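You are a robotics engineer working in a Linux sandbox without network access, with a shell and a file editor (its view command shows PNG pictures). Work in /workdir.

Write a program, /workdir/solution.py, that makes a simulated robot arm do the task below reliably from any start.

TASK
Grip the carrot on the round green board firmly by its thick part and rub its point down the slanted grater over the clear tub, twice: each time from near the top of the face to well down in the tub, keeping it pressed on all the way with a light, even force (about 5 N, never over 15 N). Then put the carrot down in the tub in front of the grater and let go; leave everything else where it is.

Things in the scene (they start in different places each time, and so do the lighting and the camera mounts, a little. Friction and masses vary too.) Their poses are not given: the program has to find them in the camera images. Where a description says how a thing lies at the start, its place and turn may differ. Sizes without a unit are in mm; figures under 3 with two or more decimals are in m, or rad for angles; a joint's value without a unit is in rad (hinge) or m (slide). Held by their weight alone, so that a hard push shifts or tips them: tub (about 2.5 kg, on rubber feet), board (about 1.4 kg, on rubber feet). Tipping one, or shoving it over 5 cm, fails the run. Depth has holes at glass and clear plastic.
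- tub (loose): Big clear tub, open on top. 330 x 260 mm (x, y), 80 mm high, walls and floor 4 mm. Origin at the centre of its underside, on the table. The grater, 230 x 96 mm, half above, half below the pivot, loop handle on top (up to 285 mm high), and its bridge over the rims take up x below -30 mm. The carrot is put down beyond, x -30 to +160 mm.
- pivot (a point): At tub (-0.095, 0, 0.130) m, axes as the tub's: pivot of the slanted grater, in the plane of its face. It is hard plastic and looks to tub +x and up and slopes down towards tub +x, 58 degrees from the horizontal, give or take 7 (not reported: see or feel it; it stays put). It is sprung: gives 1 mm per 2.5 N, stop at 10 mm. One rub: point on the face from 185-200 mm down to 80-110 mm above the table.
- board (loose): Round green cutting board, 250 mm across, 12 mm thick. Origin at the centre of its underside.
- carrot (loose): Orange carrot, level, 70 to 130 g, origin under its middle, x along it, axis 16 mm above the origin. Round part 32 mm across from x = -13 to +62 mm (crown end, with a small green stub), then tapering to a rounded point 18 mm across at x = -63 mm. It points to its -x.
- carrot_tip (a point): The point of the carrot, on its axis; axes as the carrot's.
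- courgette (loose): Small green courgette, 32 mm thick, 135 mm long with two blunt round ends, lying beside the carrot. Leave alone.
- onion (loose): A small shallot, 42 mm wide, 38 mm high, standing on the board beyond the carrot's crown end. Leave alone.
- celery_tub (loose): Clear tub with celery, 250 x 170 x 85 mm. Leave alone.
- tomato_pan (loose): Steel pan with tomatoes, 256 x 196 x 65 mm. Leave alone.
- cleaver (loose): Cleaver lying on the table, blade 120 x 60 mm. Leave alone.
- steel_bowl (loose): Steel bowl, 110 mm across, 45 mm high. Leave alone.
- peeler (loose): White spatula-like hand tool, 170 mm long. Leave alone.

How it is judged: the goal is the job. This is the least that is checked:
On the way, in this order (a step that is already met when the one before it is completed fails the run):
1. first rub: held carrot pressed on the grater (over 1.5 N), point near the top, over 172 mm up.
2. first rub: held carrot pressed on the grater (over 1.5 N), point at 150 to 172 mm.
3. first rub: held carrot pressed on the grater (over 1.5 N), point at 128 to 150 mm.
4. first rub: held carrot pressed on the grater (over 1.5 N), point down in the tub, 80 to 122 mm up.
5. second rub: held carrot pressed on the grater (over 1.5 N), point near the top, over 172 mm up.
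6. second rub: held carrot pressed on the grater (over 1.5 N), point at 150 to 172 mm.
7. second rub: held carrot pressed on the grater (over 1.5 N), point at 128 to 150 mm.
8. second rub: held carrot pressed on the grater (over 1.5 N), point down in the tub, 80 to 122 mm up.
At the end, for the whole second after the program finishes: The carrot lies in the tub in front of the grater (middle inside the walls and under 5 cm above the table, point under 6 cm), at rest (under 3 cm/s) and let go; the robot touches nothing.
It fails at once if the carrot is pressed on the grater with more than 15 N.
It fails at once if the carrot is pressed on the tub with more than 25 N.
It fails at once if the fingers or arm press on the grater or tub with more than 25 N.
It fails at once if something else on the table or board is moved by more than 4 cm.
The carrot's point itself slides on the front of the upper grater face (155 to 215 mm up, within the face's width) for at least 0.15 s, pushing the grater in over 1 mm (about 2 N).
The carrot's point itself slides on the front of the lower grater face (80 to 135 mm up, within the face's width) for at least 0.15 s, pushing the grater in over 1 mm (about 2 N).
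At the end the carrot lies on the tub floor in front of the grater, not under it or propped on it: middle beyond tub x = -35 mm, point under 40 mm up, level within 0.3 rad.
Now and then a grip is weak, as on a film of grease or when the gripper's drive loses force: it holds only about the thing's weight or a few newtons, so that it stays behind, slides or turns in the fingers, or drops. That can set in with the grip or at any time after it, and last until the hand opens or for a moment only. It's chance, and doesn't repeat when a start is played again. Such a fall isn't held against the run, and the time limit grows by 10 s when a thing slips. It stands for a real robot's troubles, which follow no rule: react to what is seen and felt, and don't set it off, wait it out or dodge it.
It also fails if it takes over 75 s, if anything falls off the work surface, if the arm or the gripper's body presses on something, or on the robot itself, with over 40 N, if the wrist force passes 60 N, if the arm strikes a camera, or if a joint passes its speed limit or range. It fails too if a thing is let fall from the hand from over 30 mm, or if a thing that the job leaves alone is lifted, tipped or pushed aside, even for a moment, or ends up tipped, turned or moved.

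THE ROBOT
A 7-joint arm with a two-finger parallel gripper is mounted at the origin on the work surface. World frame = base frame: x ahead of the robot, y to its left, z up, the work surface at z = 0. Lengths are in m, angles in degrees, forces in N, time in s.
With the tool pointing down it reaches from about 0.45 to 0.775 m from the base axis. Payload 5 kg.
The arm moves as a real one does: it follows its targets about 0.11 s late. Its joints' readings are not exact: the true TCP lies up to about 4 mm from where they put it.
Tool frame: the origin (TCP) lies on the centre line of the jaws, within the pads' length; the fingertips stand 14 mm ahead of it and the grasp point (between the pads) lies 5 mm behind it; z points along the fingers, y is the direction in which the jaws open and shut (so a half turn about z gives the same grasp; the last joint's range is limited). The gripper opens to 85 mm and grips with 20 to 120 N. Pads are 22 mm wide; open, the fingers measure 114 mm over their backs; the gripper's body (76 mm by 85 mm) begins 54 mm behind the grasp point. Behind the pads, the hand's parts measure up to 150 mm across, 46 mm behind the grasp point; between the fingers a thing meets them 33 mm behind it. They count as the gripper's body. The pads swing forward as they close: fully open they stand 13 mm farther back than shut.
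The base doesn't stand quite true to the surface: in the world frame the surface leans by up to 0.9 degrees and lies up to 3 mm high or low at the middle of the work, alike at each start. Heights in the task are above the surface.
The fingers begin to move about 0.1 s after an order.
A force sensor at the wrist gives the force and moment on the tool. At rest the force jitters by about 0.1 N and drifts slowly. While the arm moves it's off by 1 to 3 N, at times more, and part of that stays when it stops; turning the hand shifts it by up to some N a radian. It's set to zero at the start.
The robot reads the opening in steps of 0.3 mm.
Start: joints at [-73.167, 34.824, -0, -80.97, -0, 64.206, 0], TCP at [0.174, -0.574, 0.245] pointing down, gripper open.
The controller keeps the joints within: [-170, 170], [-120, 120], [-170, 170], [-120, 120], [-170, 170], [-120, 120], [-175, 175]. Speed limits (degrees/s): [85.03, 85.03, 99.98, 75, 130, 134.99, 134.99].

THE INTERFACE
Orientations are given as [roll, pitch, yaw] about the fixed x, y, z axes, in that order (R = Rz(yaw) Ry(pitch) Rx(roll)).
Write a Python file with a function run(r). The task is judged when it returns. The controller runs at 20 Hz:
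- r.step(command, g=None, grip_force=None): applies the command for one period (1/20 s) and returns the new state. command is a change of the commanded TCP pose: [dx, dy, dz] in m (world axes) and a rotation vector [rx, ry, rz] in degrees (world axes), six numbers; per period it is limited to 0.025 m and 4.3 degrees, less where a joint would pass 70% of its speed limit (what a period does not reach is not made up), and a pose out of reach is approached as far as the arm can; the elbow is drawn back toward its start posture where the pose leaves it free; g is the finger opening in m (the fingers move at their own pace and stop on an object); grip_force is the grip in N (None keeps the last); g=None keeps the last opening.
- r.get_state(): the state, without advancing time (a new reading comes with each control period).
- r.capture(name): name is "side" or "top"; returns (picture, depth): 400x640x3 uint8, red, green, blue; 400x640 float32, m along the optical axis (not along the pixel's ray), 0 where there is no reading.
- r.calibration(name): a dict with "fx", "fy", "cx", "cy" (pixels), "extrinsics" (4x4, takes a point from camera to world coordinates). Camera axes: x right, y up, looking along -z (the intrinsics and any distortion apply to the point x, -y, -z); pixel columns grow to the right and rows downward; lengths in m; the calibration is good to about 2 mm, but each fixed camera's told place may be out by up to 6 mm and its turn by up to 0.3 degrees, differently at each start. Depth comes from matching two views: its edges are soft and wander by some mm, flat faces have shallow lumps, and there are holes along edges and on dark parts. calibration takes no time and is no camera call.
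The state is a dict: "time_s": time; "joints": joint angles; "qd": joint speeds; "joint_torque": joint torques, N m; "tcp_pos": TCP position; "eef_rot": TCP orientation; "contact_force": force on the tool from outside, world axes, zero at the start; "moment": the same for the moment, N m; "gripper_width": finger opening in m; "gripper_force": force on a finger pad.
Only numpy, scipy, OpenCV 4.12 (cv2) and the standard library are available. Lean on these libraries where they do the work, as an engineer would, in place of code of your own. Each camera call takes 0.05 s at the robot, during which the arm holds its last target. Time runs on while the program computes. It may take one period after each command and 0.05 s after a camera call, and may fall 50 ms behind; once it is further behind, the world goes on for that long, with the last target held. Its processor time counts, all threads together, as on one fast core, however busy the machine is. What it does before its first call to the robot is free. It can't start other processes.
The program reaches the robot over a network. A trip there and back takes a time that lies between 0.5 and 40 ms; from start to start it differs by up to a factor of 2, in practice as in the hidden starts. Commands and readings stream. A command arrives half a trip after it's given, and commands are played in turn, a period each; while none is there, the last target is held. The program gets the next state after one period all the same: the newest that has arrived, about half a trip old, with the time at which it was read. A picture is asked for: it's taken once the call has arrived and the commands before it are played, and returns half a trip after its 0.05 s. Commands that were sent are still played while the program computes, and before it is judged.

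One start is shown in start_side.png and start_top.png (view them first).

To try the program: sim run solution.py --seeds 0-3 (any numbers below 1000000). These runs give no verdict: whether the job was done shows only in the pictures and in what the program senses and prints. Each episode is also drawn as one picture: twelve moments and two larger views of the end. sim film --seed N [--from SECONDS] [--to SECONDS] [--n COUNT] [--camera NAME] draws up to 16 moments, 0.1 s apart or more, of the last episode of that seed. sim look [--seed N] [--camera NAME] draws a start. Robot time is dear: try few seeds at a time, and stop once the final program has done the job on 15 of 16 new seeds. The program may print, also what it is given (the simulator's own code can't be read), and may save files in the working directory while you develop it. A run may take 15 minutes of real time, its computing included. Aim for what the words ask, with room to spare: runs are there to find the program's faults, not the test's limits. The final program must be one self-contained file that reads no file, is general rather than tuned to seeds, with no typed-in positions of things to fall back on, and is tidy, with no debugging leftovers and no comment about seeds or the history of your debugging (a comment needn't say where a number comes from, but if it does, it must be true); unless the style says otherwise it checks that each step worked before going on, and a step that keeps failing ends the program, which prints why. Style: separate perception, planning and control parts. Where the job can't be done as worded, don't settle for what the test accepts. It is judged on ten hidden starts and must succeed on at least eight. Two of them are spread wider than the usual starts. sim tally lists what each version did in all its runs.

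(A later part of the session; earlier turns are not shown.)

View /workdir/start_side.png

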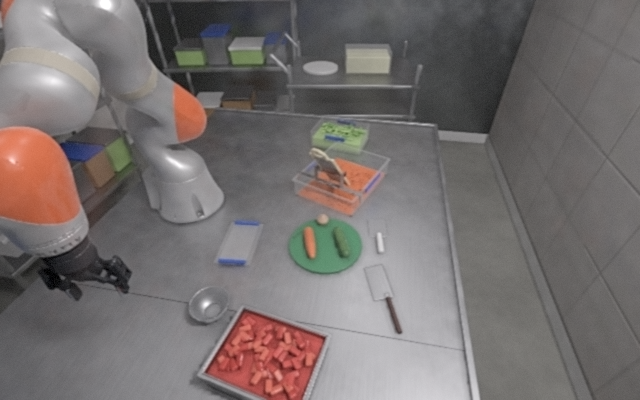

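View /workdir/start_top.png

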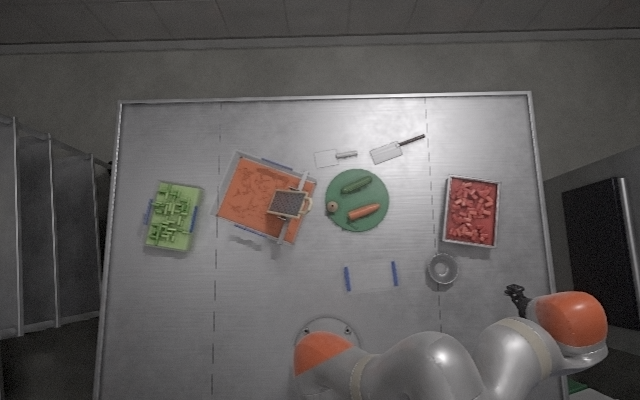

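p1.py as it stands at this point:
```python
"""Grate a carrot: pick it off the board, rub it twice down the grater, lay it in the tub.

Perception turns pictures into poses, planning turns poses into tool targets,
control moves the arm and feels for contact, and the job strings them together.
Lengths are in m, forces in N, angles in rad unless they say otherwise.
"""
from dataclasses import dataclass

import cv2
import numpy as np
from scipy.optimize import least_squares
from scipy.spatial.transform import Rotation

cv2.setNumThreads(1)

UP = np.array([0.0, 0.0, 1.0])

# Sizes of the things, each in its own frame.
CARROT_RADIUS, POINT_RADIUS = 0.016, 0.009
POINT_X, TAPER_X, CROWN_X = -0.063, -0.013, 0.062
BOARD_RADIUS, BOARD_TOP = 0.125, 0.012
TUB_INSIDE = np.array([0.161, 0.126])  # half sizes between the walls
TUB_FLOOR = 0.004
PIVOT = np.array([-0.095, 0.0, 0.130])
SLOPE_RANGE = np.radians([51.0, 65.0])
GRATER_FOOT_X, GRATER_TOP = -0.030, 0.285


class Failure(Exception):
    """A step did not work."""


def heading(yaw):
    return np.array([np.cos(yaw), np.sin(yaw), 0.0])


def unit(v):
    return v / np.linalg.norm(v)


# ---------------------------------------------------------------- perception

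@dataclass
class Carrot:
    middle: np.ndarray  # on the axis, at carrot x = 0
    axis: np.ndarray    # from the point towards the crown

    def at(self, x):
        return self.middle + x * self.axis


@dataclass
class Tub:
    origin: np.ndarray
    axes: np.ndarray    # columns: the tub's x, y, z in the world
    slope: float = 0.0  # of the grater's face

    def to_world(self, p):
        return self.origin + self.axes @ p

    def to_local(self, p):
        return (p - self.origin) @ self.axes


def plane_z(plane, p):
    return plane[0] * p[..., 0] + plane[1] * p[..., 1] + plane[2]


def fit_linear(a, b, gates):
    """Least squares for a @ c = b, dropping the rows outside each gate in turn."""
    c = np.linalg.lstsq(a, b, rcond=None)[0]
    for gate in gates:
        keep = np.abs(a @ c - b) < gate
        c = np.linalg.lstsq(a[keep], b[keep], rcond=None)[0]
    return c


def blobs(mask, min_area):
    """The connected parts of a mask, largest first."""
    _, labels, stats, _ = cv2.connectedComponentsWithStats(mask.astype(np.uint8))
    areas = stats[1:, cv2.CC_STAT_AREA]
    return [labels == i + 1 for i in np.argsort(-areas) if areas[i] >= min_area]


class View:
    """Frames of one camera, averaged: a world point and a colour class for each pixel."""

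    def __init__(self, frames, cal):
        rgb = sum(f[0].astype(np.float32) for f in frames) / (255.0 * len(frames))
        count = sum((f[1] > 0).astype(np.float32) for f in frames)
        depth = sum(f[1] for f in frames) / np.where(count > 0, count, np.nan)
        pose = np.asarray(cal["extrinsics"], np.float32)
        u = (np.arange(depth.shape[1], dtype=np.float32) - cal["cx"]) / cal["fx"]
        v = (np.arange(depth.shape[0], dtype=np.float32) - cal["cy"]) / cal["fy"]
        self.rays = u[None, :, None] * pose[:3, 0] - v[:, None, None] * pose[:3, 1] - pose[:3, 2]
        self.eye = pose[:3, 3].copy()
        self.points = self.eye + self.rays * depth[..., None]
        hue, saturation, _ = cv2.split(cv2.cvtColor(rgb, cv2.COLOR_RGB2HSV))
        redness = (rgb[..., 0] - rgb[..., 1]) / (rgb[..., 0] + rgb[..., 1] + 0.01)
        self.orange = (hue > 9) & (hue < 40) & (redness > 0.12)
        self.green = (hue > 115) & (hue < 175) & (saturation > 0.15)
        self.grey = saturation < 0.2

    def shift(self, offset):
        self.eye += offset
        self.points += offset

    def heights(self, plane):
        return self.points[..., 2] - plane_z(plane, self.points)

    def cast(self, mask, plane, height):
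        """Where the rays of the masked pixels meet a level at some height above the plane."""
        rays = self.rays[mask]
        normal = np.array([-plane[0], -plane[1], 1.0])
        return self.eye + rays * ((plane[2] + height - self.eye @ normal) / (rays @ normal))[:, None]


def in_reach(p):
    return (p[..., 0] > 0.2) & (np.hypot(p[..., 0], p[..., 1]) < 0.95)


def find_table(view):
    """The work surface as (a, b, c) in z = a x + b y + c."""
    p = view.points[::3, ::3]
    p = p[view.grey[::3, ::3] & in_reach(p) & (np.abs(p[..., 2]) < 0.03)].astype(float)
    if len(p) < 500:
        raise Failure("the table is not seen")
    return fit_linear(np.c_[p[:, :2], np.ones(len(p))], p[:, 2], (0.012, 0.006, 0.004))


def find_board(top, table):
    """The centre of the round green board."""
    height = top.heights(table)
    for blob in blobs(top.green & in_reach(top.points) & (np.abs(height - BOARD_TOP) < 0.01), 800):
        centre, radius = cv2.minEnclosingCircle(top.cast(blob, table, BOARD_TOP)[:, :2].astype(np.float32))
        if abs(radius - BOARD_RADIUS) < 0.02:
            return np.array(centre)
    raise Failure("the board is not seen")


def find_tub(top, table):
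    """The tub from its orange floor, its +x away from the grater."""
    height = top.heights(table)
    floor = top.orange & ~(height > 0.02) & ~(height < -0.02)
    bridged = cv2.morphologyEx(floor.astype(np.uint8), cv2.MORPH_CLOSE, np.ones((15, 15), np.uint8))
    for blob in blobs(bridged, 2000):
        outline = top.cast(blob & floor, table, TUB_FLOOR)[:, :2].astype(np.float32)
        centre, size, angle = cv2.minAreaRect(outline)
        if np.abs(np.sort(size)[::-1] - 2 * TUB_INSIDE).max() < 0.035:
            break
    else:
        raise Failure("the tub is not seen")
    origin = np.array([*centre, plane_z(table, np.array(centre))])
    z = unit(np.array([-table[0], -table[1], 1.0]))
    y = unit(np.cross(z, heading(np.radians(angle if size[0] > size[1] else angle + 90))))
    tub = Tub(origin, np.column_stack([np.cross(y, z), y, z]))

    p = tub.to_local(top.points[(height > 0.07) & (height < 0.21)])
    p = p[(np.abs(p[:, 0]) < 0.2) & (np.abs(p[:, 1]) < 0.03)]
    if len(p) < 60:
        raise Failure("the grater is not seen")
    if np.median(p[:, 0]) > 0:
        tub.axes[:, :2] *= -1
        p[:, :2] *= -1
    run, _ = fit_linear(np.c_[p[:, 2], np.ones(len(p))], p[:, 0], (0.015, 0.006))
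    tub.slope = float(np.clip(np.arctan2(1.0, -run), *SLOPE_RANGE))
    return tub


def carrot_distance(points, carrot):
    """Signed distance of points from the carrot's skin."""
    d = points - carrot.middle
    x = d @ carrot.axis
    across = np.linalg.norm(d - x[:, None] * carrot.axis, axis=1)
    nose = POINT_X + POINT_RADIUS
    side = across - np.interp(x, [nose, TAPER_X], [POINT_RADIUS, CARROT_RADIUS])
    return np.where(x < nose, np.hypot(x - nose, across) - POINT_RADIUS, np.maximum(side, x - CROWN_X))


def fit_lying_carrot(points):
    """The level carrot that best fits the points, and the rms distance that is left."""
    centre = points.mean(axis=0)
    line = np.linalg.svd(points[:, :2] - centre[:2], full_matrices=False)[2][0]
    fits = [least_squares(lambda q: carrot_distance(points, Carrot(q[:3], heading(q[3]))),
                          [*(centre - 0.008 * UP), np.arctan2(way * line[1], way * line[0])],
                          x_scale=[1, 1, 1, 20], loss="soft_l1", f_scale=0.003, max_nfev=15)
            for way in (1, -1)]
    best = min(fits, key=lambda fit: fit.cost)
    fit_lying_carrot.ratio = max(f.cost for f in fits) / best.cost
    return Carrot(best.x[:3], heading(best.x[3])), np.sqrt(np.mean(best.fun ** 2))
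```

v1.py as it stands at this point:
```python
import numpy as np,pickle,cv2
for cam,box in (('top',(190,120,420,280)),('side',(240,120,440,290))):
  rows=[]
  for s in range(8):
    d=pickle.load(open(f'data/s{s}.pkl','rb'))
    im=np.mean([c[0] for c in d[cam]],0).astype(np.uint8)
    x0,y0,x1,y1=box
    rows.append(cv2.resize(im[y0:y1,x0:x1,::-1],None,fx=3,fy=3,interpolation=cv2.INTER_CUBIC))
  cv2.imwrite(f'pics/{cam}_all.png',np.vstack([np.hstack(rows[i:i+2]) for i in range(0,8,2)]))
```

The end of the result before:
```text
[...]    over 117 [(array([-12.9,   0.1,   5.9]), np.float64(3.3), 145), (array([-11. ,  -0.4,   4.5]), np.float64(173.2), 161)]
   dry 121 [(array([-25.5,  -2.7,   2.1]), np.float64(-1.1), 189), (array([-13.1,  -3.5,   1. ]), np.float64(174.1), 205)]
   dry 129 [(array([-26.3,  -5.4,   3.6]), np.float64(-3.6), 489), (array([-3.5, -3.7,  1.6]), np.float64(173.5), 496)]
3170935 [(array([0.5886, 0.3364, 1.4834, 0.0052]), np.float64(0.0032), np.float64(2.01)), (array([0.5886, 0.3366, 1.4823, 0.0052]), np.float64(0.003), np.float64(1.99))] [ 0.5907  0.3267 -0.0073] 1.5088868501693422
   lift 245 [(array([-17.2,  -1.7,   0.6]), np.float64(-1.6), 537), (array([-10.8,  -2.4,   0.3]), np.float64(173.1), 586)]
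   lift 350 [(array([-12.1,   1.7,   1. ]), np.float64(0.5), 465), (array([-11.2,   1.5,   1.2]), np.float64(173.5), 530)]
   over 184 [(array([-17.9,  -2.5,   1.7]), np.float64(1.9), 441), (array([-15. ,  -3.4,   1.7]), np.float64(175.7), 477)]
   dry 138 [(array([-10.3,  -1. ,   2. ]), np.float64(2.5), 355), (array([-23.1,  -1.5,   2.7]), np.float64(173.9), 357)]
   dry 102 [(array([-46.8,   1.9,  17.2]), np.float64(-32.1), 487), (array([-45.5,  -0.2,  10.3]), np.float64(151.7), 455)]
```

```bash
cd /workdir; cat > solution.py <<'E'
"""Grate a carrot: pick it off the board, rub it twice down the grater, lay it in the tub.

Perception turns pictures into poses, planning turns poses into tool targets,
control moves the arm and feels for contact, and the job strings them together.
Lengths are in m, forces in N, times in s and angles in rad.
"""
from dataclasses import dataclass, replace

import cv2
import numpy as np
from scipy.ndimage import gaussian_filter, map_coordinates
from scipy.optimize import least_squares
from scipy.spatial.transform import Rotation

cv2.setNumThreads(1)

UP = np.array([0.0, 0.0, 1.0])

# The things, each in its own frame.
CARROT_RADIUS, POINT_RADIUS = 0.016, 0.009
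POINT_X, TAPER_X, CROWN_X = -0.063, -0.013, 0.062
NOSE_X = POINT_X + POINT_RADIUS  # centre of the rounded point
BOARD_RADIUS, BOARD_TOP = 0.125, 0.012
TUB_INSIDE = np.array([0.161, 0.126])  # half sizes between the walls
TUB_FLOOR, TUB_RIM = 0.004, 0.080
PIVOT = np.array([-0.095, 0.0, 0.130])
SLOPE_RANGE = np.radians([51.0, 65.0])
GRATER_FOOT_X, GRATER_HALF_WIDTH = -0.030, 0.048
GRATER_STIFFNESS = 2500.0

# The robot.
PERIOD = 0.05
FINGERTIP = 0.014
REACH = (0.46, 0.74)
TRAVEL_Z = 0.33  # clears the grater's handle

# The job.
RUBS = 2
RUB_TOP, RUB_BOTTOM = 0.193, 0.095
RUB_FORCE, RUB_TIME = 5.0, 3.0
RUB_PITCH = np.radians(15.0)  # point down, so that the push runs more along the carrot
FIRM_GRIP, LIGHT_GRIP = 80.0, 30.0
MAX_GRIPS = 5


class Failure(Exception):
    """The job cannot go on."""


class Slip(Exception):
    """The carrot is not held as it should be."""


def heading(yaw):
    return np.array([np.cos(yaw), np.sin(yaw), 0.0])


def azimuth(v):
    return np.arctan2(v[1], v[0])


def unit(v):
    return v / np.linalg.norm(v)


def wrap(angle):
    return (angle + np.pi) % (2 * np.pi) - np.pi


def plane_z(plane, p):
    """Height under p of the plane (a, b, c): z = a x + b y + c."""
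    return plane[0] * p[..., 0] + plane[1] * p[..., 1] + plane[2]


def plane_normal(plane):
    return unit(np.array([-plane[0], -plane[1], 1.0]))


@dataclass
class Carrot:
    middle: np.ndarray  # on the axis, at carrot x = 0
    axis: np.ndarray    # from the point towards the crown

    def at(self, x):
        return self.middle + x * self.axis


@dataclass
class Tub:
    origin: np.ndarray
    axes: np.ndarray    # columns: the tub's x, y, z in the world
    slope: float = 0.0  # of the grater's face

    def to_world(self, p):
        return self.origin + self.axes @ p

    def to_local(self, p):
        return (p - self.origin) @ self.axes

    def covers(self, p):
        return np.all(np.abs(self.to_local(p)[..., :2]) < TUB_INSIDE, axis=-1)

    @property
    def face_normal(self):
        return self.axes @ [np.sin(self.slope), 0.0, np.cos(self.slope)]

    def off_face(self, p):
        return (p - self.to_world(PIVOT)) @ self.face_normal


@dataclass
class Scene:
    table: np.ndarray  # plane
    board: np.ndarray  # centre, x and y
    tub: Tub

    def on_board(self, p):
        return np.linalg.norm(p[:2] - self.board) < BOARD_RADIUS

    def ground_z(self, p):
        """Height of whatever a thing at p would lie on."""
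        level = TUB_FLOOR if self.tub.covers(p) else BOARD_TOP if self.on_board(p) else 0.0
        return plane_z(self.table, p) + level


@dataclass
class Pose:
    """A tool pose with the jaws' line level; the yaw is not wrapped, as the last joint cannot be."""
    position: np.ndarray
    yaw: float
    pitch: float = 0.0

    @property
    def rotation(self):
        return Rotation.from_euler("xyz", [np.pi, self.pitch, self.yaw])

    def shifted(self, offset):
        return replace(self, position=self.position + offset)

    def at_height(self, z):
        return self.shifted((z - self.position[2]) * UP)

    def towards(self, goal, share):
        return Pose(self.position + share * (goal.position - self.position),
                    self.yaw + share * (goal.yaw - self.yaw),
                    self.pitch + share * (goal.pitch - self.pitch))

    def to_tool(self, carrot):
        back = self.rotation.inv()
        return Carrot(back.apply(carrot.middle - self.position), back.apply(carrot.axis))

    def to_world(self, held):
        return Carrot(self.position + self.rotation.apply(held.middle), self.rotation.apply(held.axis))


# ------------------------------------------------------------------ perception

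class View:
    """Frames of one camera, averaged: a world point and colour classes for each pixel."""

    def __init__(self, frames, cal):
        rgb = sum(f[0].astype(np.float32) for f in frames) / (255.0 * len(frames))
        count = sum((f[1] > 0).astype(np.float32) for f in frames)
        depth = sum(f[1] for f in frames) / np.where(count > 0, count, np.nan)
        pose = np.asarray(cal["extrinsics"], np.float32)
        u = (np.arange(depth.shape[1], dtype=np.float32) - cal["cx"]) / cal["fx"]
        v = (np.arange(depth.shape[0], dtype=np.float32) - cal["cy"]) / cal["fy"]
        self.eye = pose[:3, 3]
        self.rays = u[None, :, None] * pose[:3, 0] - v[:, None, None] * pose[:3, 1] - pose[:3, 2]
        self.points = self.eye + self.rays * depth[..., None]
        hue, saturation, _ = cv2.split(cv2.cvtColor(rgb, cv2.COLOR_RGB2HSV))
        excess = rgb[..., 0] - rgb[..., 1]
        self.redness = excess / (rgb[..., 0] + rgb[..., 1] + 0.01)
        self.orange = (hue > 9) & (hue < 40) & (self.redness > 0.12) & (excess > 0.05)
        self.green = (hue > 115) & (hue < 175) & (saturation > 0.15)
        self.grey = saturation < 0.2

    def heights(self, plane):
        return self.points[..., 2] - plane_z(plane, self.points)

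    def cast(self, mask, plane, height):
        """x and y where the rays of the masked pixels meet a level above the plane."""
        rays, normal = self.rays[mask], plane_normal(plane)
        reach = (plane[2] + height - self.eye @ normal) / (rays @ normal)
        return (self.eye + rays * reach[:, None])[:, :2]


def in_work_area(p):
    return (p[..., 0] > 0.2) & (np.hypot(p[..., 0], p[..., 1]) < 0.95)


def fit_linear(a, b, gates):
    """Least squares for a @ c = b, dropping the rows outside each gate in turn."""
    c = np.linalg.lstsq(a, b, rcond=None)[0]
    for gate in gates:
        keep = np.abs(a @ c - b) < gate
        c = np.linalg.lstsq(a[keep], b[keep], rcond=None)[0]
    return c


def blobs(mask, min_area):
    """The connected parts of a mask, largest first."""
    _, labels, stats, _ = cv2.connectedComponentsWithStats(mask.astype(np.uint8))
    areas = stats[1:, cv2.CC_STAT_AREA]
    return [labels == i + 1 for i in np.argsort(-areas) if areas[i] >= min_area]


def grown(mask, pixels):
    return cv2.dilate(mask.astype(np.uint8), np.ones((2 * pixels + 1,) * 2, np.uint8)) > 0


def find_table(view):
    p = view.points[::3, ::3]
    p = p[view.grey[::3, ::3] & in_work_area(p) & (np.abs(p[..., 2]) < 0.03)].astype(float)
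    if len(p) < 500:
        raise Failure("the table is not seen")
    return fit_linear(np.c_[p[:, :2], np.ones(len(p))], p[:, 2], (0.012, 0.006, 0.004))


def levelled(cal, seen, table):
    """The calibration, corrected so that the plane this camera saw falls on the table."""
    middle = np.mean(REACH) * heading(0.0)
    turn = Rotation.from_rotvec(np.cross(plane_normal(seen), plane_normal(table))).as_matrix()
    fix = np.eye(4)
    fix[:3, :3] = turn
    fix[:3, 3] = middle + plane_z(table, middle) * UP - turn @ (middle + plane_z(seen, middle) * UP)
    return {**cal, "extrinsics": fix @ cal["extrinsics"]}


def find_board(top, table):
    level = np.abs(top.heights(table) - BOARD_TOP) < 0.01
    for blob in blobs(top.green & level & in_work_area(top.points), 800):
        centre, radius = cv2.minEnclosingCircle(top.cast(blob, table, BOARD_TOP).astype(np.float32))
        if abs(radius - BOARD_RADIUS) < 0.025:
            return np.array(centre)
    raise Failure("the board is not seen")


def find_tub(top, table):
    """The tub from its orange floor, with +x away from the grater, and the grater's slope."""
    height = top.heights(table)
    floor = top.orange & ~(np.abs(height) > 0.02)  # keeps the depth holes behind the clear walls
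    for blob in blobs(grown(floor, 5), 2000):  # grown to join the parts that the bridge divides
        centre, size, angle = cv2.minAreaRect(top.cast(blob & floor, table, TUB_FLOOR).astype(np.float32))
        if np.abs(np.sort(size)[::-1] - 2 * TUB_INSIDE).max() < 0.035:
            break
    else:
        raise Failure("the tub is not seen")
    z = plane_normal(table)
    y = unit(np.cross(z, heading(np.radians(angle if size[0] > size[1] else angle + 90))))
    tub = Tub(np.array([*centre, plane_z(table, np.array(centre))]), np.column_stack([np.cross(y, z), y, z]))

    face = tub.to_local(top.points[(height > 0.07) & (height < 0.21)])
    face = face[(np.abs(face[:, 0]) < 0.2) & (np.abs(face[:, 1]) < 0.03)]
    if len(face) < 60:
        raise Failure("the grater is not seen")
    if np.median(face[:, 0]) > 0:
        tub.axes[:, :2] *= -1
        face[:, :2] *= -1
    run_per_rise, _ = fit_linear(np.c_[face[:, 2], np.ones(len(face))], face[:, 0], (0.015, 0.006))
    tub.slope = float(np.clip(np.arctan2(1.0, -run_per_rise), *SLOPE_RANGE))
    return tub


def carrot_templates():
    """Outline and relief of a lying carrot on a 1 mm grid, blurred like the top camera's pictures."""
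    x, y = np.meshgrid(np.arange(-100, 101) * 1e-3, np.arange(-50, 51) * 1e-3, indexing="ij")
    radius = np.where(x < NOSE_X, np.sqrt(np.maximum(POINT_RADIUS ** 2 - (x - NOSE_X) ** 2, 0.0)),
                      np.interp(x, [NOSE_X, TAPER_X], [POINT_RADIUS, CARROT_RADIUS]))
    outline = (np.abs(y) < radius) & (x <= CROWN_X)
    relief = outline * (CARROT_RADIUS + np.sqrt(np.maximum(radius ** 2 - y ** 2, 0.0)))
    return gaussian_filter(outline.astype(float), 4), gaussian_filter(relief, 4)


OUTLINE, RELIEF = carrot_templates()


def sample(template, xy, place):
    """The template laid at place (x, y, yaw), read at the points xy."""
    d, (c, s, _) = xy - place[:2], heading(place[2])
    return map_coordinates(template, [d @ [c, s] * 1e3 + 100, d @ [-s, c] * 1e3 + 50], order=1)


def match(template, xy, values, start):
    """Slide and turn the template until, scaled and offset, it best explains the values."""
    def misfit(place):
        basis = np.c_[sample(template, xy, place), np.ones(len(xy))]
        return (basis @ np.linalg.lstsq(basis, values, rcond=None)[0] - values) / values.std()
    return least_squares(misfit, start, x_scale=[1, 1, 20], loss="soft_l1", f_scale=0.4, max_nfev=15)


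def find_lying_carrot(top, scene, last_axis=None):
    """The carrot wherever it lies in plain view of the top camera, or None.

    It is matched by colour, except on the tub's orange floor, where only its relief shows.
    If both ends fit about equally well, it is taken to lie as it last did.
    """
    tub, height = scene.tub, top.heights(scene.table)
    grater = ((tub.off_face(top.points) < 0.012) & (tub.to_local(top.points)[..., 0] > -0.2)
              & (np.abs(tub.to_local(top.points)[..., 1]) < GRATER_HALF_WIDTH + 0.012))
    low = (height < 0.075) & in_work_area(top.points) & ~(grater & (height > 0.012))
    for blob in blobs(top.orange & low & (height > 0.018), 90):
        centre, size, angle = cv2.minAreaRect(top.points[blob][:, :2].astype(np.float32))
        if not (0.085 < max(size) < 0.16 and min(size) < 0.055) or np.any(height[grown(blob, 2)] > 0.3):
            continue
        near = grown(blob, 4) & low
        xy = top.points[near][:, :2].astype(float)
        where = np.array([*centre, 0.0])
        ground = scene.ground_z(where) - plane_z(scene.table, where)
        if tub.covers(where):
            data = RELIEF, xy, height[near]
        else:
            data = OUTLINE, top.cast(near, scene.table, ground + CARROT_RADIUS), top.redness[near]
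        yaw = np.radians(angle if size[0] > size[1] else angle + 90)
        fits = [match(*data, [*centre, yaw + turn]) for turn in (0.0, np.pi)]
        doubt = [1.0 if last_axis is None else 1.0 - 0.12 * heading(f.x[2]) @ last_axis for f in fits]
        best = fits[np.argmin([f.cost * d for f, d in zip(fits, doubt)])]
        if np.sqrt(np.mean(best.fun ** 2)) > 0.7:
            continue

        carrot = Carrot(np.array([*best.x[:2], 0.0]), heading(best.x[2]))
        carrot.middle[2] = scene.ground_z(carrot.middle) + CARROT_RADIUS
        body = sample(OUTLINE, xy, best.x) > 0.8
        along = (xy[body] - best.x[:2]) @ carrot.axis[:2]
        extra = height[near][body] - ground - sample(RELIEF, xy[body], best.x)
        tilt, lift = np.polyfit(along, extra, 1)
        if lift > 0.008:  # propped on something
            carrot = Carrot(carrot.middle + lift * UP, unit(carrot.axis + tilt * UP))
        return carrot
    return None


def carrot_distance(points, carrot):
    """Signed distance of points from the carrot's skin."""
    d = points - carrot.middle
    x = d @ carrot.axis
    across = np.linalg.norm(d - x[:, None] * carrot.axis, axis=1)
    side = across - np.interp(x, [NOSE_X, TAPER_X], [POINT_RADIUS, CARROT_RADIUS])
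    return np.where(x < NOSE_X, np.hypot(x - NOSE_X, across) - POINT_RADIUS, np.maximum(side, x - CROWN_X))


def find_held_carrot(side, pose, expected):
    """The carrot in the tool frame, or None. Between the pads it can only slide and turn about y."""
    p = pose.rotation.inv().apply(side.points[side.orange] - pose.position)
    p = p[(np.linalg.norm(p, axis=1) < 0.12) & (np.abs(p[:, 1]) < 0.026)]
    if len(p) < 30:
        return None

    def moved(q):
        turn = Rotation.from_rotvec([0.0, q[3], 0.0])
        return Carrot(turn.apply(expected.middle) + q[:3], turn.apply(expected.axis))

    def misfit(q):
        return np.r_[carrot_distance(p, moved(q)), 0.3 * q[:3]]

    fits = [least_squares(misfit, [0.0, 0.0, 0.0, turn], x_scale=[1, 1, 1, 20], loss="cauchy",
                          f_scale=0.003, max_nfev=15) for turn in (0.0, -0.6, 0.6, -1.2, 1.2)]
    return moved(min(fits, key=lambda fit: fit.cost).x)


class Cameras:
    def __init__(self, robot):
        self.robot = robot
        self.cals = {name: robot.calibration(name) for name in ("top", "side")}

    def frames(self, name, count):
        return [self.robot.capture(name) for _ in range(count)]

    def view(self, name, count):
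        return View(self.frames(name, count), self.cals[name])

    def survey(self):
        """Level both cameras on the table; return the scene and the top view it was found in."""
        frames = {"top": self.frames("top", 4), "side": self.frames("side", 1)}
        seen = {name: find_table(View(frames[name], cal)) for name, cal in self.cals.items()}
        table = 0.4 * seen["top"] + 0.6 * seen["side"]  # the nearer camera counts for more
        self.cals = {name: levelled(cal, seen[name], table) for name, cal in self.cals.items()}
        top = View(frames["top"], self.cals["top"])
        return Scene(table, find_board(top, table), find_tub(top, table)), top


# -------------------------------------------------------------------- planning

def wound(yaw, position):
    """The equivalent yaw that keeps the last joint nearest the middle of its range."""
    return azimuth(position) + wrap(yaw - azimuth(position))


def overhead(pose, z=TRAVEL_Z):
    """An upright pose at height z above the given one, drawn into the arm's reach."""
    radius = np.clip(np.hypot(*pose.position[:2]), *REACH)
    return Pose(radius * heading(azimuth(pose.position)) + z * UP, pose.yaw)


def lookouts(position):
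    """Tool positions to either side of a place, from which the arm does not hide it."""
    return [0.55 * heading(azimuth(position) + turn) + TRAVEL_Z * UP for turn in np.radians([-35, 40, -70])]


def obstacles_near(carrot, top, scene):
    """Points of everything that stands up around the carrot, with the tub's clear rim added."""
    p = top.points[top.heights(scene.table) > BOARD_TOP + 0.010]
    p = p[(np.linalg.norm(p[:, :2] - carrot.middle[:2], axis=1) < 0.2) & (p[:, 2] < 0.3)]
    corners = TUB_INSIDE * [[1, 1], [1, -1], [-1, -1], [-1, 1], [1, 1]]
    rim = np.vstack([np.linspace(a, b, 60) for a, b in zip(corners, corners[1:])])
    rim = [scene.tub.to_world(np.array([x, y, TUB_RIM])) for x, y in rim]
    return np.vstack([p[carrot_distance(p, carrot) > 0.012], rim])


def hand_clearance(pose, opening, obstacles):
    """Least gap to the obstacles as the open hand comes straight down to the pose."""
    p = pose.rotation.inv().apply(obstacles - pose.position)
    parts = [(0.012, opening / 2 + 0.015, FINGERTIP),  # half sizes in x and y, and front end in z
             (0.020, opening / 4 + 0.040, -0.025),
             (0.020, opening / 4 + 0.054, -0.045),
             (0.038, 0.043, -0.059),
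             (0.060, 0.060, -0.170)]
    return min(np.max([np.abs(p[:, 0]) - x, np.abs(p[:, 1]) - y, p[:, 2] - z], axis=0).min()
               for x, y, z in parts)


def plan_grasp(carrot, obstacles, tub):
    """Pose and opening for a grip on the thick part: near the centre of mass, if there is room."""
    def wrist_strain(turn):
        return max(abs(wrap(azimuth(carrot.axis) + turn - azimuth(carrot.middle))),
                   abs(wrap(azimuth(tub.axes[:, 0]) + turn - azimuth(tub.origin))))

    yaw = wound(azimuth(carrot.axis) + min((0.0, np.pi), key=wrist_strain), carrot.middle)
    options = [(Pose(carrot.at(x) + 0.004 * UP, yaw), opening)
               for x in (0.015, 0.025, 0.005, 0.035, 0.045) for opening in (0.066, 0.050)]
    gaps = [min(hand_clearance(pose, opening, obstacles), 0.010) for pose, opening in options]
    if max(gaps) < -0.002:
        raise Failure("there is no room for the fingers around the carrot")
    return options[np.argmax(gaps)]


def aim(held, yaw, tub, dip):
    """Tool yaw and pitch that turn the held carrot's point to the grater and dip it below level.

    Of the two ways round, the hand is the one that leaves it upright; yaw only picks the winding.
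    """
    way = np.sign(held.axis[0])
    pitch = wrap(np.arctan2(-np.sin(dip), way * np.cos(dip)) - np.arctan2(held.axis[2], held.axis[0]))
    return wound(azimuth(way * tub.axes[:, 0]), tub.origin), pitch


def plan_rub(held, tub, height, gap):
    """The tool pose with the carrot's point at a height above the table and a gap off the face."""
    pose = Pose(np.zeros(3), *aim(held, 0.0, tub, RUB_PITCH))
    carrot = pose.to_world(held)
    above_pivot = height + (NOSE_X - POINT_X) * carrot.axis[2] - PIVOT[2]
    ahead = (POINT_RADIUS + gap - above_pivot * np.cos(tub.slope)) / np.sin(tub.slope)
    return pose.shifted(tub.to_world(PIVOT + [ahead, 0.0, above_pivot]) - carrot.at(NOSE_X))


def plan_inspection(held, tub):
    """A pose in front of the grater, high enough for the side camera to see the carrot over it."""
    pose = plan_rub(held, tub, RUB_TOP, 0.06)
    return replace(overhead(pose), pitch=pose.pitch)


def plan_rest(held, tub):
    """The tool pose that lays the carrot on the tub's floor, as level as the hand may lean."""
    yaw, pitch = aim(held, 0.0, tub, 0.0)
    pose = Pose(np.zeros(3), yaw, np.clip(pitch, *np.radians([-20, 20])))
    spots = [tub.to_world(np.array([x, y, TUB_FLOOR + CARROT_RADIUS]))
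             for x, y in ((0.055, 0.0), (0.045, 0.025), (0.045, -0.025))]
    spot = min(spots, key=lambda p: abs(np.clip(np.hypot(*p[:2]), *REACH) - np.hypot(*p[:2])))
    return pose.shifted(spot - pose.to_world(held).middle)


def droop(carrot):
    """How much lower the carrot reaches than it would if it were level."""
    ends = [carrot.at(NOSE_X)[2] - POINT_RADIUS,
            carrot.at(CROWN_X)[2] - CARROT_RADIUS * np.hypot(*carrot.axis[:2])]
    return max(carrot.middle[2] - CARROT_RADIUS - min(ends), 0.0)


def lies_in_place(carrot, scene):
    local = scene.tub.to_local(carrot.middle)
    return (scene.tub.covers(carrot.middle) and local[0] > GRATER_FOOT_X
            and local[2] < TUB_FLOOR + CARROT_RADIUS + 0.005)


# --------------------------------------------------------------------- control

class Arm:
    SPEED, TURN_RATE, ACCELERATION = 0.35, np.radians(80.0), 0.8

    def __init__(self, robot):
        self.robot = robot
        self.state = robot.get_state()
        self.target = self.measured(azimuth(self.state["tcp_pos"]))
        self.zero = np.zeros(3)

    def measured(self, near_yaw):
        _, pitch, yaw = np.radians(self.state["eef_rot"])
        return Pose(np.array(self.state["tcp_pos"]), near_yaw + wrap(yaw - near_yaw), pitch)

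    @property
    def force(self):
        return self.state["contact_force"] - self.zero

    @property
    def width(self):
        return self.state["gripper_width"]

    def step(self, pose, opening=None, grip=None):
        turn = (pose.rotation * self.target.rotation.inv()).as_rotvec(degrees=True)
        self.state = self.robot.step(np.r_[pose.position - self.target.position, turn],
                                     g=opening, grip_force=grip)
        self.target = pose

    def hold(self, seconds):
        for _ in range(round(seconds / PERIOD)):
            self.step(self.target)

    def tare(self):
        readings = []
        for _ in range(4):
            self.hold(PERIOD)
            readings.append(self.state["contact_force"])
        self.zero = np.mean(readings, axis=0)

    def move(self, goal, speed=SPEED, max_force=None):
        """Go straight to the goal and settle. False if a force over max_force stopped the arm."""
        for _ in range(4):
            start, zero = self.target, self.state["contact_force"]
            length = np.linalg.norm(goal.position - start.position)
            angle = np.hypot(goal.yaw - start.yaw, goal.pitch - start.pitch)
            seconds = max(np.pi / 2 * max(length / speed, angle / self.TURN_RATE),
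                          np.pi * np.sqrt(length / (2 * self.ACCELERATION)), 2 * PERIOD)
            for share in np.r_[ease(seconds), np.ones(4)]:
                self.step(start.towards(goal, share))
                if max_force and np.linalg.norm(self.state["contact_force"] - zero) > max_force:
                    self.back_off(unit(start.position - goal.position), 0.002)
                    return False
            now = self.measured(goal.yaw)
            if np.linalg.norm(now.position - goal.position) < 0.0015 and abs(now.yaw - goal.yaw) < 0.02:
                return True
            self.hold(0.2)  # a joint's speed limit cut the move short: go on from where the arm stops
            self.target = self.measured(goal.yaw)
            speed *= 0.6
        raise Failure(f"the arm does not reach {np.round(goal.position, 3)}")

    def back_off(self, direction, distance):
        """Take back the lead that the target has over the arm, and a little more."""
        lead = (self.state["tcp_pos"] - self.target.position) @ direction
        self.step(self.target.shifted(direction * (lead + distance)))
        self.hold(0.2)

    def feel_down(self, z):
        """Creep down to height z, slowly enough for a hard floor. True if something was met."""
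        self.tare()
        while self.target.position[2] > z:
            self.step(self.target.shifted(-0.003 * PERIOD * UP))
            if self.force[2] > 2.0:
                self.back_off(UP, 0.0)
                return True
        return False

    def set_fingers(self, opening, grip=None):
        """Order an opening and wait for the fingers to stop."""
        self.step(self.target, opening, grip)
        self.hold(0.2)
        for _ in range(30):
            before = self.width
            self.hold(0.1)
            if abs(self.width - before) < 0.0005:
                return

    def has_something(self):
        return self.width > POINT_RADIUS

    def check_grip(self):
        if not 0.026 < self.width < 0.036:
            raise Slip(f"the fingers are {self.width * 1e3:.0f} mm apart")
        if self.state["gripper_force"] < FIRM_GRIP / 2:
            raise Slip(f"the grip is only {self.state['gripper_force']:.0f} N")


def ease(seconds):
    """Shares of a smooth move from 0 to 1, one for each period."""
    steps = int(np.ceil(seconds / PERIOD))
    return (1 - np.cos(np.pi * np.arange(1, steps + 1) / steps)) / 2


def touch_face(arm, pose_at, normal, gap, last_gap):
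    """Close the gap until the point meets the face; return the gap at which it just touches."""
    arm.tare()
    while gap > last_gap:
        gap -= 0.010 * PERIOD
        arm.step(pose_at(RUB_TOP, gap))
        arm.check_grip()
        press = arm.force @ normal
        if press > 1.5:
            lead = (arm.state["tcp_pos"] - arm.target.position) @ normal
            return gap + lead + press / GRATER_STIFFNESS
    raise Slip("the point does not meet the grater where it should")


def stroke(arm, pose_at, normal, touch):
    """Press on, then slide down the face under force control. Returns the forces and the last gap."""
    nominal = gap = touch - RUB_FORCE / GRATER_STIFFNESS
    arm.step(pose_at(RUB_TOP, gap))
    arm.hold(0.2)
    forces = []
    for share in np.r_[np.zeros(6), ease(RUB_TIME), np.ones(4)]:
        arm.step(pose_at(RUB_TOP + share * (RUB_BOTTOM - RUB_TOP), gap))
        arm.check_grip()
        forces.append(arm.force @ normal)
        gap += 0.12 * (forces[-1] - RUB_FORCE) / GRATER_STIFFNESS
        if forces[-1] > 11.0:
            arm.back_off(normal, 0.003)
            raise Slip("the point caught on the grater")
        if max(forces[-2:]) < 2.0 or nominal - gap > 0.0015 + 0.005 * share:
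            raise Slip("the carrot gives way when pressed")
    return np.array(forces), gap


# --------------------------------------------------------------------- the job

class Job:
    def __init__(self, robot):
        self.arm, self.cameras = Arm(robot), Cameras(robot)
        self.scene, self.top = self.cameras.survey()
        self.tub = self.scene.tub
        self.held = None  # the carrot in the tool frame
        self.rubs = 0

    def say(self, text):
        print(f"{self.arm.state['time_s']:5.1f} s: {text}")

    def run(self):
        carrot = find_lying_carrot(self.top, self.scene)
        if carrot is None:
            raise Failure("the carrot is not seen")
        for _ in range(MAX_GRIPS):
            try:
                self.pick(carrot)
                self.carry_to_grater()
                self.grate()
                self.lay_down(plan_rest(self.held, self.tub))
            except Slip as slip:
                self.say(f"slip: {slip}")
                self.recover()
            carrot = self.look_for_carrot()
            if self.rubs == RUBS and lies_in_place(carrot, self.scene):
                self.say("done: the carrot lies in the tub")
                return
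        raise Failure(f"the job is not done after {MAX_GRIPS} grips")

    def pick(self, carrot):
        arm = self.arm
        self.grasp, opening = plan_grasp(carrot, obstacles_near(carrot, self.top, self.scene), self.tub)
        self.held = self.grasp.to_tool(carrot)
        arm.step(arm.target, opening, LIGHT_GRIP)
        arm.move(overhead(self.grasp))
        arm.move(self.grasp.shifted(0.05 * UP))
        if not arm.move(self.grasp, speed=0.08, max_force=8.0):
            raise Slip("the fingers met something on the way down")
        arm.set_fingers(0.0)
        arm.step(self.grasp.shifted(0.001 * UP), grip=FIRM_GRIP)  # the pads push down as they tighten
        arm.hold(0.2)
        arm.check_grip()
        arm.move(self.grasp.shifted(0.02 * UP), speed=0.05)
        arm.check_grip()
        if self.scene.on_board(carrot.middle):
            self.check_held()
        self.say("gripped")

    def see_held(self):
        return find_held_carrot(self.cameras.view("side", 2), self.arm.target, self.held)

    def check_held(self):
        seen = self.see_held()
        if seen is None:
            raise Slip("the carrot is not seen in the hand")
        turn = np.degrees(np.arccos(np.clip(seen.axis @ self.held.axis, -1, 1)))
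        shift = np.linalg.norm(seen.middle - self.held.middle)
        self.say(f"in hand {turn:.1f} {np.round((seen.middle - self.held.middle) * 1e3, 1)}")
        if turn > 12 or shift > 0.02:
            raise Slip(f"the carrot has turned {turn:.0f} degrees and moved {shift * 1e3:.0f} mm in the hand")

    def carry_to_grater(self):
        arm = self.arm
        arm.move(arm.target.at_height(0.12)) if self.tub.covers(arm.target.position) else None
        arm.move(overhead(arm.target))
        arm.check_grip()
        arm.move(plan_inspection(self.held, self.tub))
        arm.check_grip()
        self.check_held()

    def grate(self):
        def pose_at(height, gap):
            return plan_rub(self.held, self.tub, height, gap)

        arm, normal = self.arm, self.tub.face_normal
        touch, leeway = 0.0, 0.018
        while self.rubs < RUBS:
            arm.move(pose_at(RUB_TOP, touch + leeway + 0.004))
            touch = touch_face(arm, pose_at, normal, touch + leeway + 0.004, touch - leeway)
            forces, gap = stroke(arm, pose_at, normal, touch)
            self.rubs += 1
            self.say(f"rub {self.rubs}: {forces.mean():.1f} N, from {forces.min():.1f} to {forces.max():.1f} N; {touch * 1e3:.1f} {(gap - touch) * 1e3:.1f}")
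            arm.move(pose_at(RUB_BOTTOM, gap + 0.015))
            leeway = 0.003

    def lay_down(self, rest):
        """Lower the carrot until it is felt to lie at the rest pose, and let go."""
        arm = self.arm
        z = rest.position[2]
        lowest = max(z - 0.008, self.scene.ground_z(rest.position) + FINGERTIP)
        hang = droop(rest.to_world(self.held))
        arm.step(arm.target, grip=LIGHT_GRIP)
        arm.move(rest.at_height(min(arm.target.position[2], z + hang + 0.05)))
        met = False
        if hang > 0.005:
            met = (not arm.move(rest.at_height(z + hang + 0.008), speed=0.05, max_force=4.0)
                   or arm.feel_down(z + hang - 0.004))
        if not met:
            met = (not arm.move(rest.at_height(min(arm.target.position[2], z + 0.004)), speed=0.06, max_force=4.0)
                   or arm.feel_down(lowest))
        self.say(f"laid down {met} {(arm.target.position[2] - z) * 1e3:.1f}")
        arm.set_fingers(0.055)
        if arm.width < 0.045:
            raise Failure("the fingers do not open")

    def recover(self):
        """Put down whatever is still in the hand, so that it can be gripped afresh."""
        arm = self.arm
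        if not arm.has_something() or arm.width > 0.04:
            return
        if np.linalg.norm((arm.target.position - self.grasp.position)[:2]) < 0.04:
            self.lay_down(self.grasp)
            return
        arm.move(arm.target.shifted(0.025 * self.tub.face_normal))
        arm.move(plan_inspection(self.held, self.tub))
        if arm.has_something():
            self.held = self.see_held() or self.held
            self.lay_down(plan_rest(self.held, self.tub))

    def look_for_carrot(self):
        """Take the empty hand up and aside, and find where the carrot lies."""
        arm = self.arm
        last = arm.target.to_world(self.held)
        if arm.target.position[2] < 0.1:
            arm.move(arm.target.at_height(0.1))
        arm.move(overhead(arm.target))
        for position in lookouts(last.middle):
            arm.move(Pose(position, arm.target.yaw + azimuth(position) - azimuth(arm.target.position)))
            self.top = self.cameras.view("top", 4)
            carrot = find_lying_carrot(self.top, self.scene, last.axis)
            if carrot is not None:
                return carrot
        raise Failure("the carrot is not seen any more")


def run(r):
    try:
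        Job(r).run()
    except Failure as failure:
        print(f"stopped: {failure}")
E
cat > t3.py <<'E'
from solution import *
import solution as S,pickle,time
np.set_printoptions(precision=4,suppress=True,linewidth=200)
class Fake:
    def __init__(s,d):s.d=d;s.i=0
    def calibration(s,n):return s.d[n+'_cal']
    def capture(s,n):s.i+=1;return s.d[n][s.i%4]
om=S.match
def m(*a):
    f=om(*a);print('   match',f.x,round(f.cost,1),np.sqrt(np.mean(f.fun**2)).round(2));return f
S.match=m
for s in range(8):
    d=pickle.load(open(f'data/s{s}.pkl','rb'));t=time.time();sc,top=Cameras(Fake(d)).survey();c=find_lying_carrot(top,sc)
    o=obstacles_near(c,top,sc);g,op=plan_grasp(c,o,sc.tub);h=g.to_tool(c)
    print(s,round(time.time()-t,2),c,sc.tub.origin,np.degrees(sc.tub.slope).round(1),op,h.middle,hand_clearance(g,op,o).round(3));
print(plan_rub(h,sc.tub,.193,0),plan_rest(h,sc.tub))
E
python3 t3.py
```

```text
   match [ 0.5658 -0.1272  1.4488] 18.2 0.28
   match [ 0.5665 -0.1209  4.5938] 28.3 0.37
0 0.08 Carrot(middle=array([ 0.5658, -0.1272,  0.0302]), axis=array([0.1217, 0.9926, 0.    ])) [0.5397 0.2252 0.0009] 62.5 0.066 [-0.015 -0.     0.004] 0.028
   match [ 0.5396 -0.211   1.647 ] 17.5 0.28
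   match [ 0.5391 -0.2042  4.7866] 28.2 0.38
1 0.06 Carrot(middle=array([ 0.5396, -0.211 ,  0.0265]), axis=array([-0.0762,  0.9971,  0.    ])) [ 0.5871  0.2671 -0.0033] 55.6 0.066 [-0.015 -0.     0.004] 0.033
   match [ 0.4708 -0.1727  1.6788] 17.5 0.27
   match [ 0.47   -0.166   4.8268] 29.7 0.37
2 0.05 Carrot(middle=array([ 0.4708, -0.1727,  0.0323]), axis=array([-0.1078,  0.9942,  0.    ])) [0.5076 0.27   0.0029] 59.7 0.066 [-0.015  0.     0.004] 0.028
   match [ 0.5522 -0.1918  1.7783] 18.5 0.29
   match [ 0.5508 -0.185   4.9325] 29.1 0.38
3 0.05 Carrot(middle=array([ 0.5522, -0.1918,  0.032 ]), axis=array([-0.2061,  0.9785,  0.    ])) [0.5833 0.1616 0.0008] 52.6 0.066 [ 0.015 -0.     0.004] 0.029
   match [ 0.6736 -0.1251  1.7235] 20.0 0.31
   match [ 0.6728 -0.1186  4.8537] 29.0 0.39
4 0.06 Carrot(middle=array([ 0.6736, -0.1251,  0.0258]), axis=array([-0.1521,  0.9884,  0.    ])) [ 0.6532  0.2701 -0.0036] 59.9 0.066 [-0.015 -0.     0.004] 0.031
   match [ 0.4597 -0.2283  1.396 ] 15.1 0.25
   match [ 0.4608 -0.2217  4.5383] 26.4 0.36
5 0.05 Carrot(middle=array([ 0.4597, -0.2283,  0.0304]), axis=array([0.1739, 0.9848, 0.    ])) [0.6421 0.1479 0.001 ] 53.4 0.066 [-0.015 -0.     0.004] 0.027
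   match [ 0.5489 -0.1298  1.7659] 19.2 0.29
   match [ 0.5476 -0.123   4.8992] 29.4 0.38
6 0.05 Carrot(middle=array([ 0.5489, -0.1298,  0.032 ]), axis=array([-0.1938,  0.981 ,  0.    ])) [0.6631 0.2561 0.0016] 64.7 0.066 [-0.015  0.     0.004] 0.027
   match [ 0.518  -0.2177  1.4737] 20.0 0.3
   match [ 0.5185 -0.211   4.6328] 30.2 0.39
7 0.05 Carrot(middle=array([ 0.518 , -0.2177,  0.032 ]), axis=array([0.0969, 0.9953, 0.    ])) [0.5578 0.1865 0.0019] 54.1 0.066 [-0.015  0.     0.004] 0.031
Pose(position=array([0.5333, 0.1268, 0.2196]), yaw=np.float64(1.1854446491971358), pitch=np.float64(-0.2617993877991496)) Pose(position=array([0.5841, 0.2515, 0.0256]), yaw=np.float64(1.1854446491971358), pitch=np.float64(0.0))
```

```bash
cd /workdir; python3 - <<'E'
s=open('solution.py').read()
a=s.index('def aim(');b=s.index('def plan_rub')
s=s[:a]+'''def pitch_for(held, dip):
    """The tool pitch, nearest to upright, that dips the held carrot's point below level."""
    way = np.copysign(1.0, held.axis[0])
    return wrap(np.arctan2(-np.sin(dip), way * np.cos(dip)) - np.arctan2(held.axis[2], held.axis[0]))


'''+s[b:]
s=s.replace('''    pose = Pose(np.zeros(3), *aim(held, 0.0, tub, RUB_PITCH))
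''','''    yaw = wound(azimuth(held.axis[0] * tub.axes[:, 0]), tub.origin)
    pose = Pose(np.zeros(3), yaw, pitch_for(held, RUB_PITCH))
''')
s=s.replace('def plan_rest(held, tub):','def plan_rest(held, yaw, tub):').replace('''    yaw, pitch = aim(held, 0.0, tub, 0.0)
    pose = Pose(np.zeros(3), yaw, np.clip(pitch, *np.radians([-20, 20])))''','''    pose = Pose(np.zeros(3), yaw, np.clip(pitch_for(held, 0.0), *np.radians([-20, 20])))''')
s=s.replace('plan_rest(self.held, self.tub)','plan_rest(self.held, self.arm.target.yaw, self.tub)')
s=s.replace('''        arm.move(arm.target.at_height(0.12)) if self.tub.covers(arm.target.position) else None
        arm.move(overhead(arm.target))
''','''        self.rise()
''').replace('''        if arm.target.position[2] < 0.1:
            arm.move(arm.target.at_height(0.1))
        arm.move(overhead(arm.target))
''','''        self.rise()
''').replace('''    def see_held(self):''','''    def rise(self):
        """Go up to travel height, straight up at first if the way leans."""
        arm, high = self.arm, overhead(self.arm.target)
        leans = np.linalg.norm((high.position - arm.target.position)[:2]) > 0.005 or arm.target.pitch
        if leans and arm.target.position[2] < 0.1:
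            arm.move(arm.target.at_height(0.1))
        arm.move(high)

    def see_held(self):''')
open('solution.py','w').write(s)
E
cat solution.py logger.py > x2.py; sim run x2.py --seeds 2-7
```

```text
seed 2: ran (37.09 s, 0.15 s of it while the program computed)
  peaks (forces smoothed over 0.04 s; joint_speed as a share of its limit): {'wrist_N': 16.15, 'joint_speed': 0.61}
  printed:
      8.3 s: in hand 1.6 [5.3 9.2 0.8]
      8.3 s: gripped
     12.2 s: in hand 1.0 [8.7 3.8 1.8]
     20.0 s: rub 1: 4.9 N, from 3.9 to 6.0 N; -2.2 -2.4
     26.5 s: rub 2: 4.9 N, from 3.6 to 5.9 N; -2.4 -2.3
     31.4 s: laid down True -0.1
     35.4 s: done: the carrot lies in the tub
    log 3149152 t 35.7167
seed 3: ran (34.69 s, 0.14 s of it while the program computed)
  peaks (forces smoothed over 0.04 s; joint_speed as a share of its limit): {'wrist_N': 12.21, 'joint_speed': 0.47}
  printed:
      7.5 s: in hand 1.0 [-6.2 -3.7  0.3]
      7.5 s: gripped
     11.0 s: in hand 1.3 [-13.8  -3.1   3.6]
     18.5 s: rub 1: 4.5 N, from 3.7 to 5.6 N; 0.6 -3.6
     25.0 s: rub 2: 4.5 N, from 3.8 to 5.4 N; 0.7 -3.6
     29.0 s: laid down True 2.4
     33.0 s: done: the carrot lies in the tub
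    log 3438896 t 33.3333
seed 4: ran (57.08 s, 0.17 s of it while the program computed)
  peaks (forces smoothed over 0.04 s; joint_speed as a share of its limit): {'wrist_N': 9.13, 'joint_speed': 0.7}
  printed:
      8.4 s: in hand 0.7 [ 2.3 -2.6 -0.2]
      8.4 s: gripped
     12.1 s: slip: the grip is only 21 N
     17.6 s: laid down True 2.1
     29.4 s: gripped
     32.4 s: in hand 1.1 [-4.3 -3.6 -0.2]
     40.0 s: rub 1: 4.8 N, from 3.6 to 5.7 N; 0.7 -2.5
     46.5 s: rub 2: 4.9 N, from 3.8 to 5.9 N; 0.6 -2.5
     51.1 s: laid down True 0.4
     55.4 s: done: the carrot lies in the tub
    log 3338333 t 55.6667
seed 5: ran (36.85 s, 0.17 s of it while the program computed)
  peaks (forces smoothed over 0.04 s; joint_speed as a share of its limit): {'wrist_N': 14.58, 'joint_speed': 0.52}
  printed:
      8.1 s: in hand 0.5 [ 4.3 -1.2 -1.1]
      8.1 s: gripped
     11.9 s: in hand 1.8 [ 2.2 -7.1 -1.1]
     19.8 s: rub 1: 5.5 N, from 4.0 to 6.9 N; -2.7 -0.2
     26.3 s: rub 2: 5.5 N, from 3.5 to 7.2 N; -2.8 -0.2
     31.0 s: laid down True 0.3
     35.1 s: done: the carrot lies in the tub
    log 3209992 t 35.45
seed 6: ran (36.85 s, 0.12 s of it while the program computed)
  peaks (forces smoothed over 0.04 s; joint_speed as a share of its limit): {'wrist_N': 12.14, 'joint_speed': 0.61}
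  printed:
      8.4 s: in hand 0.4 [10.1  1.7  0.4]
      8.4 s: gripped
     12.1 s: in hand 1.9 [ 8.8 -2.9  2.7]
     20.2 s: rub 1: 5.0 N, from 3.7 to 6.0 N; -4.5 -2.1
     26.6 s: rub 2: 4.9 N, from 3.6 to 6.1 N; -4.4 -2.3
     31.0 s: laid down True 1.5
     35.2 s: done: the carrot lies in the tub
    log 3127395 t 35.4833
seed 7: ran (49.68 s, 0.2 s of it while the program computed)
  peaks (forces smoothed over 0.04 s; joint_speed as a share of its limit): {'wrist_N': 12.14, 'joint_speed': 0.49}
  printed:
      8.1 s: in hand 6.0 [-27.8  -2.4   4.1]
      8.1 s: slip: the carrot has turned 6 degrees and moved 28 mm in the hand
     11.0 s: laid down True 0.5
     21.4 s: in hand 1.4 [ 5.3 -2.5 -0.9]
     21.4 s: gripped
     25.1 s: in hand 5.8 [ 7.  -7.1  3. ]
     32.8 s: rub 1: 4.1 N, from 3.5 to 4.8 N; -0.4 -4.9
     39.3 s: rub 2: 4.2 N, from 3.4 to 4.9 N; -0.5 -4.8
     44.0 s: laid down True 0.7
     47.9 s: done: the carrot lies in the tub
    log 3019739 t 48.2917
seed 2 drawn, picture: /workdir/pics/film_16_2.png
seed 3 drawn, picture: /workdir/pics/film_16_3.png
seed 4 drawn, picture: /workdir/pics/film_16_4.png
seed 5 drawn, picture: /workdir/pics/film_16_5.png
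seed 6 drawn, picture: /workdir/pics/film_16_6.png
seed 7 drawn, picture: /workdir/pics/film_16_7.png
6 run
```

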